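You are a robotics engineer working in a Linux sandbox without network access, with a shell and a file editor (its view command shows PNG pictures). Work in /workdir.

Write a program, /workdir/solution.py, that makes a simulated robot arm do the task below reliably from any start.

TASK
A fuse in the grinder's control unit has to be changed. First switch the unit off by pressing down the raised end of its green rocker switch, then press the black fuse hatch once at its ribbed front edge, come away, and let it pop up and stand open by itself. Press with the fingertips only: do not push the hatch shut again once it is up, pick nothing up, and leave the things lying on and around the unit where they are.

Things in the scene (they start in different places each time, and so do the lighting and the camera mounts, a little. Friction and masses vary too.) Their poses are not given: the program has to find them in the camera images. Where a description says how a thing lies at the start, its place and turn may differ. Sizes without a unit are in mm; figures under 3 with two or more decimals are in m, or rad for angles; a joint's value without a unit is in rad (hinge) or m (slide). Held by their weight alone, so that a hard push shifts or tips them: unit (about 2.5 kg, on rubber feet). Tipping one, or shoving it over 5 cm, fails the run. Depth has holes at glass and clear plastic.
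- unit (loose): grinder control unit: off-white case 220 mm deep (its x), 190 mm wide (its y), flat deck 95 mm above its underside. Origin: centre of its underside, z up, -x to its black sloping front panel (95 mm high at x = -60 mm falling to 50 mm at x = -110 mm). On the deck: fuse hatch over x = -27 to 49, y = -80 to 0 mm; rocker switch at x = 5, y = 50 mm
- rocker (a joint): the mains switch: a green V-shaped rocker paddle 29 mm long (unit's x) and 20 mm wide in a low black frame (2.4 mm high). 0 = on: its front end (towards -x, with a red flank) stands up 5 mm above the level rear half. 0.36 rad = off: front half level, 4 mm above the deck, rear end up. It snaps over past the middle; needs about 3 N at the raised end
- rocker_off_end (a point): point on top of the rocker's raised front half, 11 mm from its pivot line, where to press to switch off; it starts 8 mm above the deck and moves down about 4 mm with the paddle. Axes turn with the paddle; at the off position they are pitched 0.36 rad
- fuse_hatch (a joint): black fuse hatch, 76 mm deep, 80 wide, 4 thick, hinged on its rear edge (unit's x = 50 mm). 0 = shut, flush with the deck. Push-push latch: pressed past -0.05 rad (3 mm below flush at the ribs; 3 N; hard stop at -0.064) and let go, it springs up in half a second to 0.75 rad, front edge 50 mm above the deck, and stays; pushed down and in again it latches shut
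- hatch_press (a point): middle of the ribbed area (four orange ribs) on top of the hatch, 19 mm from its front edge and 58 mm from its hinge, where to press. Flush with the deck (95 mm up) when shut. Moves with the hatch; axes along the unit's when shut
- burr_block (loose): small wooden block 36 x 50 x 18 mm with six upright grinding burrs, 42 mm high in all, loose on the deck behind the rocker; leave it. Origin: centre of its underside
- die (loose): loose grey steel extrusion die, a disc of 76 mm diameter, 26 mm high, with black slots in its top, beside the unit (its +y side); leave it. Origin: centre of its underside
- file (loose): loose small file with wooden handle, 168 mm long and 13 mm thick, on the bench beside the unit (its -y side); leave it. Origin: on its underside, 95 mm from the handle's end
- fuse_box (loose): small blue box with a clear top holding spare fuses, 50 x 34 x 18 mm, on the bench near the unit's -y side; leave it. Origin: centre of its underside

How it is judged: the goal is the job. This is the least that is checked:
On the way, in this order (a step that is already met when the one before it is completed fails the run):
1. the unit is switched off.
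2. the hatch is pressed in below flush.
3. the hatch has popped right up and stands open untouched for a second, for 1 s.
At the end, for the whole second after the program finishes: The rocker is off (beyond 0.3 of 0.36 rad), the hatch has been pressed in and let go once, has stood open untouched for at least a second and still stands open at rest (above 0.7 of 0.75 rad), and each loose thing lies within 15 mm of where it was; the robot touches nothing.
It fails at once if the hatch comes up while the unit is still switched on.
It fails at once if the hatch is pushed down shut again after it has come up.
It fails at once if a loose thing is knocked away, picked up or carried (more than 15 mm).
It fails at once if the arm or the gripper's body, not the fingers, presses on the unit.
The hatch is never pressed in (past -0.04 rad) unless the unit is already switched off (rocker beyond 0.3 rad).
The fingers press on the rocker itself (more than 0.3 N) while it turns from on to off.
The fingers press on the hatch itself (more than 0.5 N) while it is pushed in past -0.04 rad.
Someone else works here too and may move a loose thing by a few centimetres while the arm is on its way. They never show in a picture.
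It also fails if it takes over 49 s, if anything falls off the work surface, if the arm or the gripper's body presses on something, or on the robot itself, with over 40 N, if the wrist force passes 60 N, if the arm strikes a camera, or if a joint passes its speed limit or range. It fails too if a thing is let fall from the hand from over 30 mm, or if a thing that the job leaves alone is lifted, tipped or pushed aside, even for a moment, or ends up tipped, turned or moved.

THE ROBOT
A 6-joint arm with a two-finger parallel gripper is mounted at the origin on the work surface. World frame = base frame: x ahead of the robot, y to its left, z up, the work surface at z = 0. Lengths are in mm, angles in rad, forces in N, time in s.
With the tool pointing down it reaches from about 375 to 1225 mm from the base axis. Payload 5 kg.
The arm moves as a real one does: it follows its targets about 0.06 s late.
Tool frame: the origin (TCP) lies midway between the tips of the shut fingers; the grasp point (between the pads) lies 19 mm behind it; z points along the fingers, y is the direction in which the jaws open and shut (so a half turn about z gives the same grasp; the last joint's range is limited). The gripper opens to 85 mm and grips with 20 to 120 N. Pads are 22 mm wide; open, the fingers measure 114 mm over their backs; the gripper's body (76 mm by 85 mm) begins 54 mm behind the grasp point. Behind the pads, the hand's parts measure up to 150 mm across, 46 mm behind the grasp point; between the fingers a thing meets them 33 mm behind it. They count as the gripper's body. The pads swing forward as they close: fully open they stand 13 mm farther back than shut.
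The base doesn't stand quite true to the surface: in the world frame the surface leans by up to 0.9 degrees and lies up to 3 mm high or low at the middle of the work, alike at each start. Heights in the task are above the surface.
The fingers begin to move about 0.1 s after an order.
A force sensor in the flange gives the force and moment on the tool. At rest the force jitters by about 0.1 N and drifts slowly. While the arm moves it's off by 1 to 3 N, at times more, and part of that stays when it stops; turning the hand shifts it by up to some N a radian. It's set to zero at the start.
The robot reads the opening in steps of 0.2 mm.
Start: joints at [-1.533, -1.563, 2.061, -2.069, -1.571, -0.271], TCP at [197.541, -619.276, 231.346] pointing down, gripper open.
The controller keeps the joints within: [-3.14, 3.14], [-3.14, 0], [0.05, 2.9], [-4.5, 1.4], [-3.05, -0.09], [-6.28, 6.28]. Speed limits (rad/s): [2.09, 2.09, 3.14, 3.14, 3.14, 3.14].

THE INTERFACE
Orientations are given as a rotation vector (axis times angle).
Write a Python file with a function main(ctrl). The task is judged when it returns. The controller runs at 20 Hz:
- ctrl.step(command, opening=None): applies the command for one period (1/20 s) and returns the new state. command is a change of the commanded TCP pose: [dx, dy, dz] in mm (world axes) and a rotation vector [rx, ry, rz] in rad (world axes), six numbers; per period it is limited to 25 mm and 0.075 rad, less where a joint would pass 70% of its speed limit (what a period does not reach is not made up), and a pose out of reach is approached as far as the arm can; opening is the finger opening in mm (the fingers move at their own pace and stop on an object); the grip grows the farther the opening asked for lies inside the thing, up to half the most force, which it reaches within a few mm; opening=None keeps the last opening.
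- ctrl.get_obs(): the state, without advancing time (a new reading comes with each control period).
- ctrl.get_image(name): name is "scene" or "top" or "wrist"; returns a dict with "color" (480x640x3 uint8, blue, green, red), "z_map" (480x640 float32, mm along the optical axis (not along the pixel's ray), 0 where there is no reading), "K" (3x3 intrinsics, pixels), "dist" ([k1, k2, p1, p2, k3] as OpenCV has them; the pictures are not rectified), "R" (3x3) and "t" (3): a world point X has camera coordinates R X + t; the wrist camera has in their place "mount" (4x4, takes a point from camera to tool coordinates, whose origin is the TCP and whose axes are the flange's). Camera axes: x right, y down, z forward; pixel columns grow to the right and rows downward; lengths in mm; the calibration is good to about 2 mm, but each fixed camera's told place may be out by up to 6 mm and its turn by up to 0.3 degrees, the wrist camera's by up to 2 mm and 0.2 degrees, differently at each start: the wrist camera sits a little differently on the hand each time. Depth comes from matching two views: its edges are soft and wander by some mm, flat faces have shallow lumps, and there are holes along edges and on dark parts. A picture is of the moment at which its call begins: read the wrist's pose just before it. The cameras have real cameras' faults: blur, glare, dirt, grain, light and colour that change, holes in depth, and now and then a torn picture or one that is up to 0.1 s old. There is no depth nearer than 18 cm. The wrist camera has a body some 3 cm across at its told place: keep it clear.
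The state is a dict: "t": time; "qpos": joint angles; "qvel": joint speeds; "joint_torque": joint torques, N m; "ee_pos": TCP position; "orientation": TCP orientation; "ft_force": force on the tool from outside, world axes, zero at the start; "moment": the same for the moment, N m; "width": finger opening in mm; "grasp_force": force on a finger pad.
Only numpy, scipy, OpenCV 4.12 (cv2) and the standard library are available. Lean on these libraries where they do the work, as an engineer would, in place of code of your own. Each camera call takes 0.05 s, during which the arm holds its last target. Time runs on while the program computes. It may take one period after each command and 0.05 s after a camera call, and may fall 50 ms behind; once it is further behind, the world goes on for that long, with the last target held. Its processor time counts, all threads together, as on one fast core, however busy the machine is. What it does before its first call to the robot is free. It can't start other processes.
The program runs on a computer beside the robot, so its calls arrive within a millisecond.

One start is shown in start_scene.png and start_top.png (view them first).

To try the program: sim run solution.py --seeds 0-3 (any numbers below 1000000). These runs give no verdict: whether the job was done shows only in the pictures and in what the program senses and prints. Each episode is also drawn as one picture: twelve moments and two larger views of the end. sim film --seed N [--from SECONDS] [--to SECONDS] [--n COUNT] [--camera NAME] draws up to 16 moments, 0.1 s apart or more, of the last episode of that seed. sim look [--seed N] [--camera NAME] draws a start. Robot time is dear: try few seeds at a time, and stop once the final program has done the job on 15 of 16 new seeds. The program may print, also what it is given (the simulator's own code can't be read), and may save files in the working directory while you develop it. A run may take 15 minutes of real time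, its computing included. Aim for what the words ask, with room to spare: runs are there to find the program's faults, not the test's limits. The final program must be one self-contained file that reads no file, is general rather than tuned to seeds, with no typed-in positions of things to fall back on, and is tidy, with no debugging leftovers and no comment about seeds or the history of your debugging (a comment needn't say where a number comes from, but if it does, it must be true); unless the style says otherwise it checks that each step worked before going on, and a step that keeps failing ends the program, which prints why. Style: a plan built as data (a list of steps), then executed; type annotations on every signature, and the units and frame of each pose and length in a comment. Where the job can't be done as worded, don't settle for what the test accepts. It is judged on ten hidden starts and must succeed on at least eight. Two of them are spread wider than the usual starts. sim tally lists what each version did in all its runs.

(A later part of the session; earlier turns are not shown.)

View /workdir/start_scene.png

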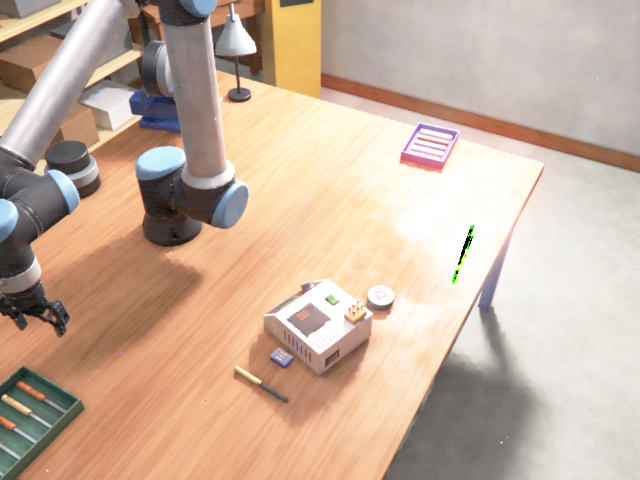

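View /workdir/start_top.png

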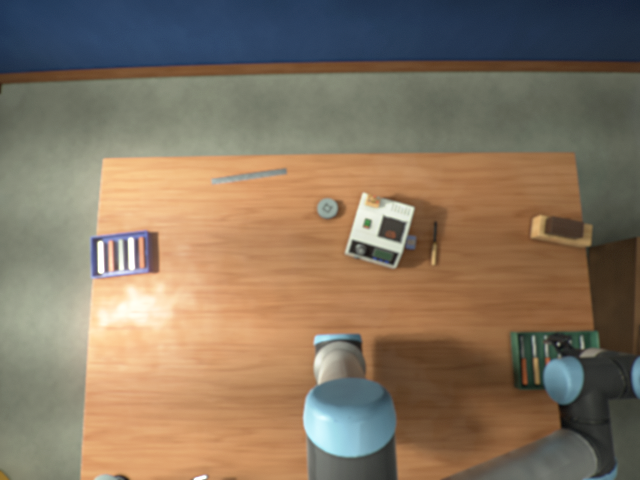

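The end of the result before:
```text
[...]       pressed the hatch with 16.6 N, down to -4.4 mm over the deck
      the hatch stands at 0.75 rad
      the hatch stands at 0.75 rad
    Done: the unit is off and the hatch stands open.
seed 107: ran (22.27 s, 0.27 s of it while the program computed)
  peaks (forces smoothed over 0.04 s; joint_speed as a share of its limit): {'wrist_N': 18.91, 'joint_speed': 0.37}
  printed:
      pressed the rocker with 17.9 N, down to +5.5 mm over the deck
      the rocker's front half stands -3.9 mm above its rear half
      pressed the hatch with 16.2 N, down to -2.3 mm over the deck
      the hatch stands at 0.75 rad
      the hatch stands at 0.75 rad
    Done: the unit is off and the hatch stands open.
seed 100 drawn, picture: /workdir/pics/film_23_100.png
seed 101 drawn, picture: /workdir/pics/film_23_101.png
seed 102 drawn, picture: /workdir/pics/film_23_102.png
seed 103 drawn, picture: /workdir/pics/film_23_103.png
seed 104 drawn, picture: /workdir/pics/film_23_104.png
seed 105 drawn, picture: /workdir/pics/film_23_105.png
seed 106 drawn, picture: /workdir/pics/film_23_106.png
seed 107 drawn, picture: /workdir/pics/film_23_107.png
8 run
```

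```bash
cd /workdir; sim run solution.py --seeds 108-115 | grep -v "try 1" | grep -v printed; sim tally
python3 - <<'E'
import cv2,glob,numpy as np
t=[]
for s in range(100,116):
    im=cv2.imread(glob.glob(f'pics/film_*_{s}.png')[0])
    a=cv2.resize(im[675:,:600],(400,300));b=cv2.resize(im[40:190,80:260],(180,150));c=cv2.resize(im[490:640,980:1160],(180,150))
    cv2.putText(a,str(s),(5,290),0,.7,(0,255,255),2);t.append(np.hstack([np.vstack([b,c]),a]))
cv2.imwrite('v.png',np.vstack([np.hstack(t[i:i+4]) for i in range(0,16,4)]))
E
```

View /workdir/v.png

```text
seed 108: ran (22.89 s, 0.09 s of it while the program computed)
  peaks (forces smoothed over 0.04 s; joint_speed as a share of its limit): {'wrist_N': 18.52, 'joint_speed': 0.42}
      pressed the rocker with 17.7 N, down to +5.1 mm over the deck
      the rocker's front half stands -3.8 mm above its rear half
      pressed the hatch with 15.7 N, down to -2.6 mm over the deck
      the hatch stands at 0.75 rad
      the hatch stands at 0.75 rad
    Done: the unit is off and the hatch stands open.
seed 109: ran (23.95 s, 0.2 s of it while the program computed)
  peaks (forces smoothed over 0.04 s; joint_speed as a share of its limit): {'wrist_N': 18.18, 'joint_speed': 0.47}
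      pressed the rocker with 16.6 N, down to +3.7 mm over the deck
      the rocker's front half stands -3.9 mm above its rear half
      pressed the hatch with 16.7 N, down to -4.1 mm over the deck
      the hatch stands at 0.75 rad
      the hatch stands at 0.75 rad
    Done: the unit is off and the hatch stands open.
seed 110: ran (23.24 s, 0.09 s of it while the program computed)
  peaks (forces smoothed over 0.04 s; joint_speed as a share of its limit): {'wrist_N': 17.93, 'joint_speed': 0.4}
      pressed the rocker with 16.6 N, down to +3.8 mm over the deck
      the rocker's front half stands -3.9 mm above its rear half
      pressed the hatch with 15.7 N, down to -3.9 mm over the deck
      the hatch stands at 0.75 rad
      the hatch stands at 0.75 rad
    Done: the unit is off and the hatch stands open.
seed 111: ran (22.87 s, 0.12 s of it while the program computed)
  peaks (forces smoothed over 0.04 s; joint_speed as a share of its limit): {'wrist_N': 17.69, 'joint_speed': 0.38}
      pressed the rocker with 17.1 N, down to +3.5 mm over the deck
      the rocker's front half stands -4.0 mm above its rear half
      pressed the hatch with 16.7 N, down to -4.3 mm over the deck
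      the hatch stands at 0.75 rad
      the hatch stands at 0.74 rad
    Done: the unit is off and the hatch stands open.
seed 112: ran (23.8 s, 0.15 s of it while the program computed)
  peaks (forces smoothed over 0.04 s; joint_speed as a share of its limit): {'wrist_N': 19.2, 'joint_speed': 0.48}
      pressed the rocker with 15.3 N, down to +3.2 mm over the deck
      the rocker's front half stands -3.9 mm above its rear half
      pressed the hatch with 17.3 N, down to -2.4 mm over the deck
      the hatch stands at 0.77 rad
      the hatch stands at 0.77 rad
    Done: the unit is off and the hatch stands open.
seed 113: ran (22.89 s, 0.34 s of it while the program computed)
  peaks (forces smoothed over 0.04 s; joint_speed as a share of its limit): {'wrist_N': 20.21, 'joint_speed': 0.47}
      pressed the rocker with 18.1 N, down to +4.4 mm over the deck
      the rocker's front half stands -3.8 mm above its rear half
      pressed the hatch with 17.2 N, down to -3.5 mm over the deck
      the hatch stands at 0.76 rad
      the hatch stands at 0.76 rad
    Done: the unit is off and the hatch stands open.
seed 114: ran (21.93 s, 0.13 s of it while the program computed)
  peaks (forces smoothed over 0.04 s; joint_speed as a share of its limit): {'wrist_N': 19.66, 'joint_speed': 0.46}
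      pressed the rocker with 18.2 N, down to +5.3 mm over the deck
      the rocker's front half stands -3.9 mm above its rear half
      pressed the hatch with 16.4 N, down to -2.4 mm over the deck
      the hatch stands at 0.75 rad
      the hatch stands at 0.75 rad
    Done: the unit is off and the hatch stands open.
seed 115: ran (22.25 s, 0.15 s of it while the program computed)
  peaks (forces smoothed over 0.04 s; joint_speed as a share of its limit): {'wrist_N': 19.58, 'joint_speed': 0.43}
      pressed the rocker with 18.2 N, down to +5.9 mm over the deck
      the rocker's front half stands -4.0 mm above its rear half
      pressed the hatch with 16.3 N, down to -1.8 mm over the deck
      the hatch stands at 0.75 rad
      the hatch stands at 0.75 rad
    Done: the unit is off and the hatch stands open.
seed 108 drawn, picture: /workdir/pics/film_31_108.png
seed 109 drawn, picture: /workdir/pics/film_31_109.png
seed 110 drawn, picture: /workdir/pics/film_31_110.png
seed 111 drawn, picture: /workdir/pics/film_31_111.png
seed 112 drawn, picture: /workdir/pics/film_31_112.png
seed 113 drawn, picture: /workdir/pics/film_31_113.png
seed 114 drawn, picture: /workdir/pics/film_31_114.png
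seed 115 drawn, picture: /workdir/pics/film_31_115.png
8 run
version 1, probe0.py: 4 runs, on seeds 0-3; peak wrist force 0 N, highest fall 0 mm, largest shift of a thing to be left alone 0 mm
version 2, probe1.py: 2 runs, on seeds 0-1; peak wrist force 1 N, highest fall 0 mm, largest shift of a thing to be left alone 0 mm
version 3, dev.py: 3 runs, on seeds 0-2; peak wrist force 13 N, highest fall 0 mm, largest shift of a thing to be left alone 0 mm
version 4, dev.py: 6 runs, on seeds 3-8; peak wrist force 21 N, highest fall 0 mm, largest shift of a thing to be left alone 0 mm
version 5, solution.py as it stands: 16 runs, on seeds 100-115; peak wrist force 20 N, highest fall 0 mm, largest shift of a thing to be left alone 0 mm
```

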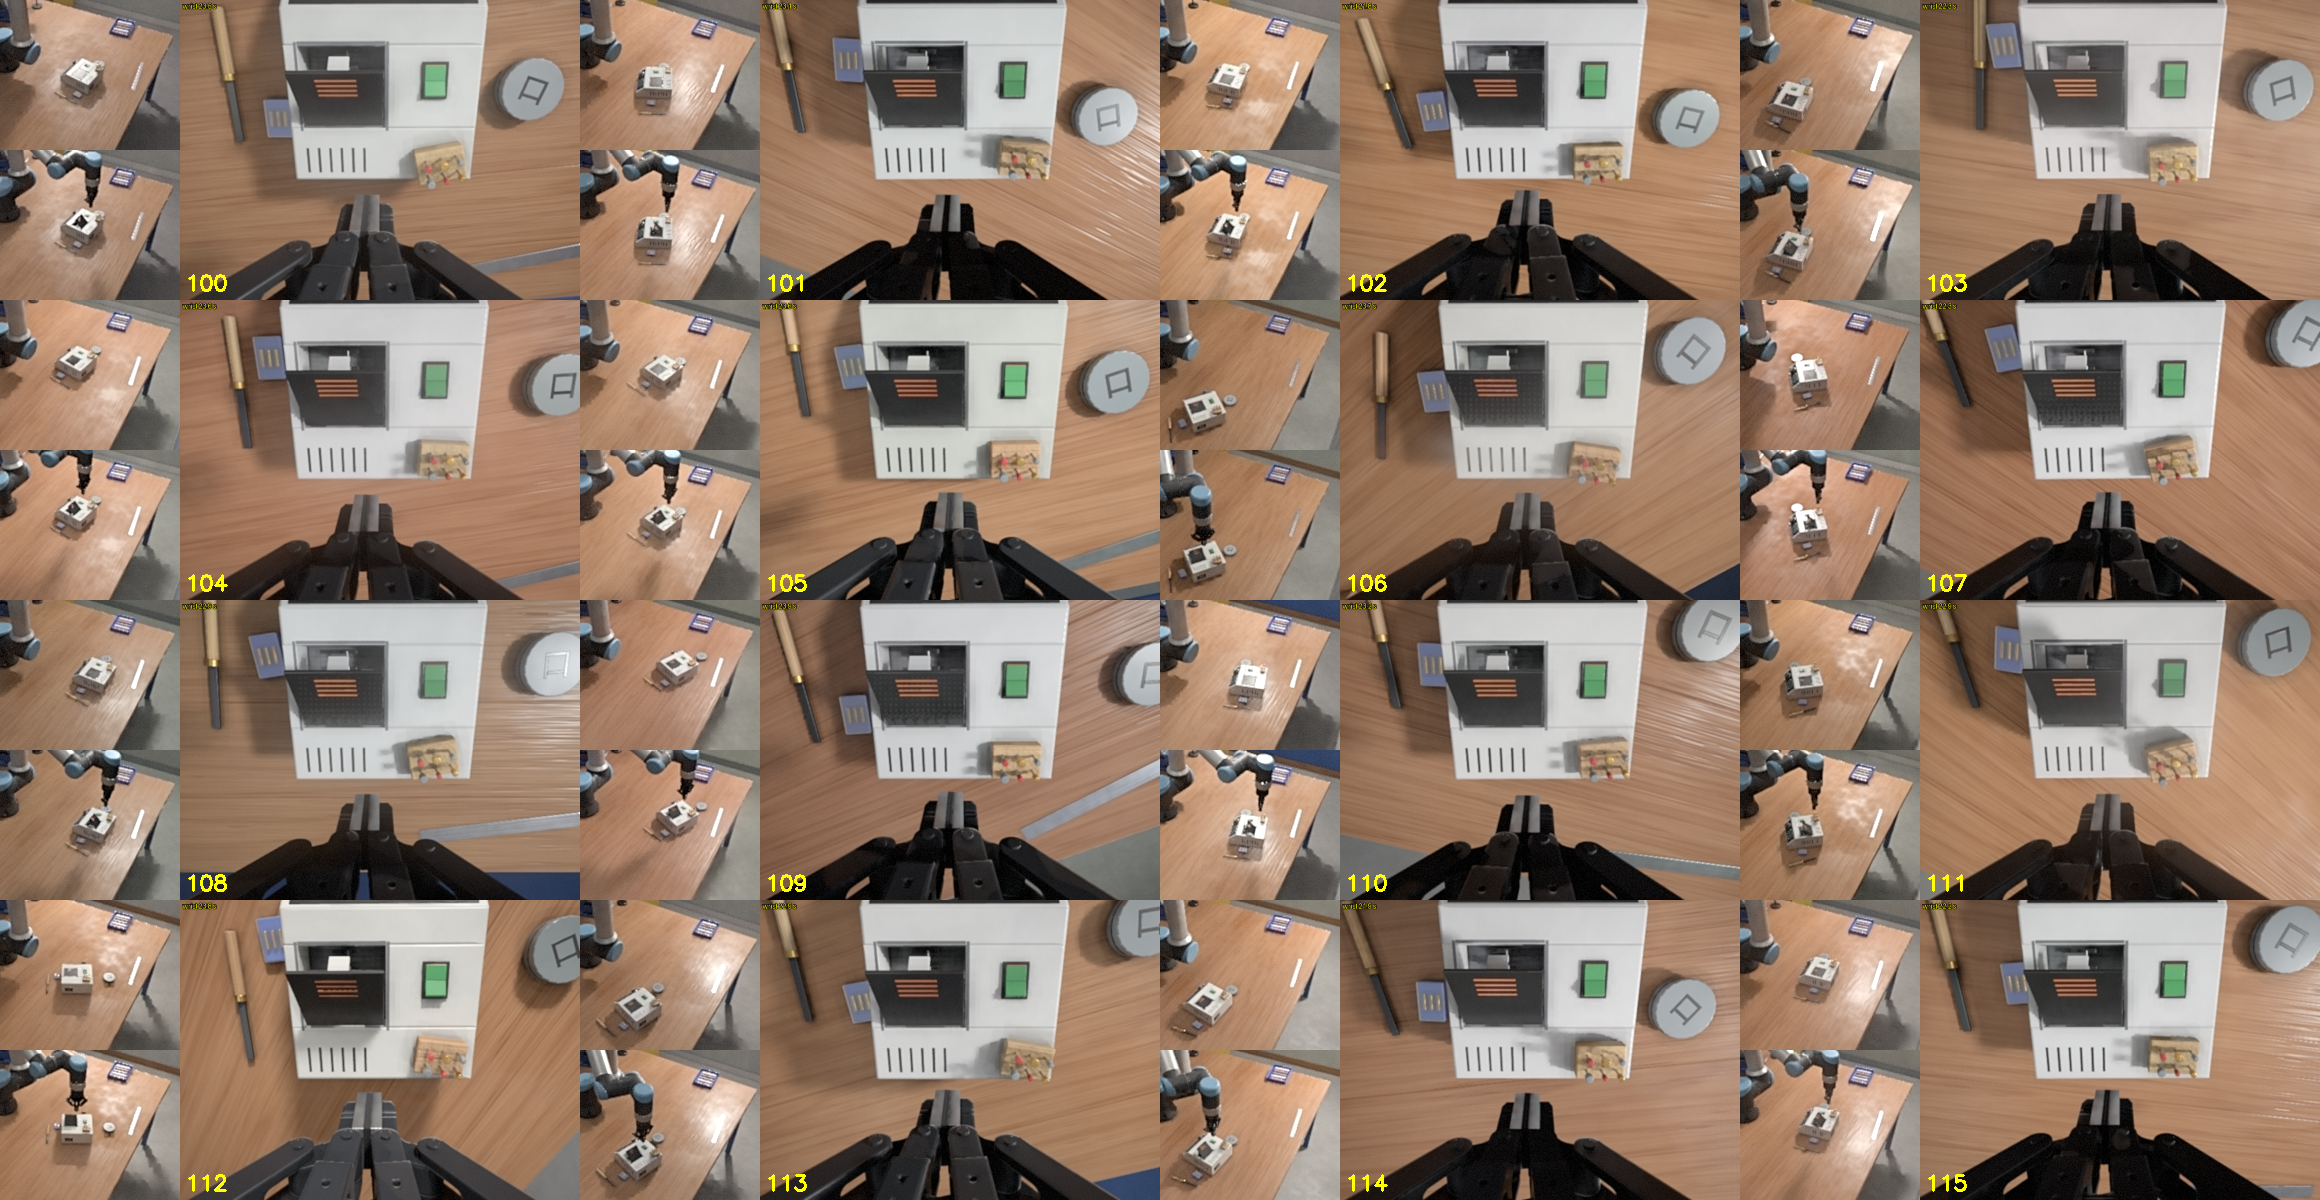

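```bash
cd /workdir; sim film --seed 112 --from 4.5 --to 19.5 --n 16 --camera wrist
```

```text
picture: /workdir/pics/part_1_112.png
```

View /workdir/pics/part_1_112.png

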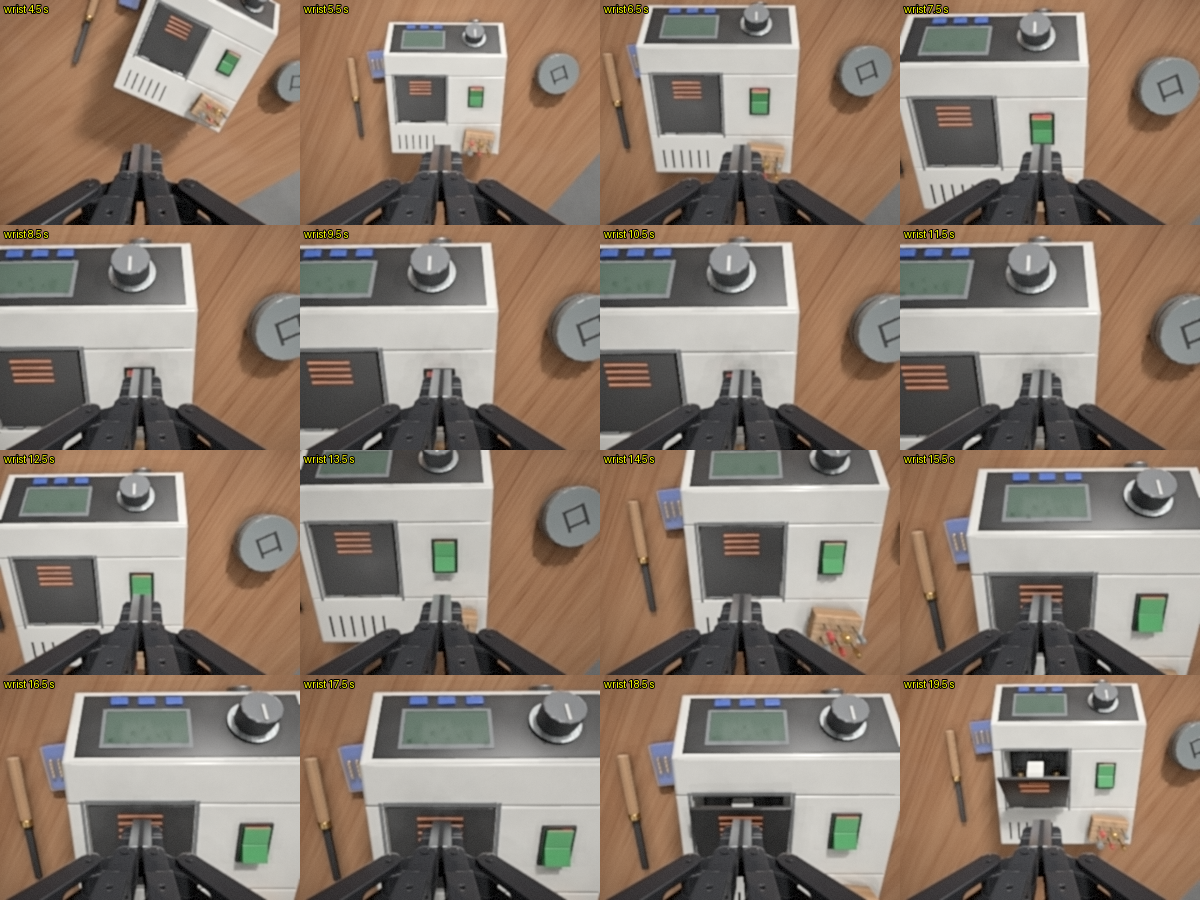

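```bash
cd /workdir; rm -rf data __pycache__ dev.py rec.txt probe?.py lib0.py off*.py tr*.py v?.py v*.png; ls; sim tally | tail -1
```

```text
pics
solution.py
start_scene.png
start_top.png
version 5, solution.py as it stands: 16 runs, on seeds 100-115; peak wrist force 20 N, highest fall 0 mm, largest shift of a thing to be left alone 0 mm
```

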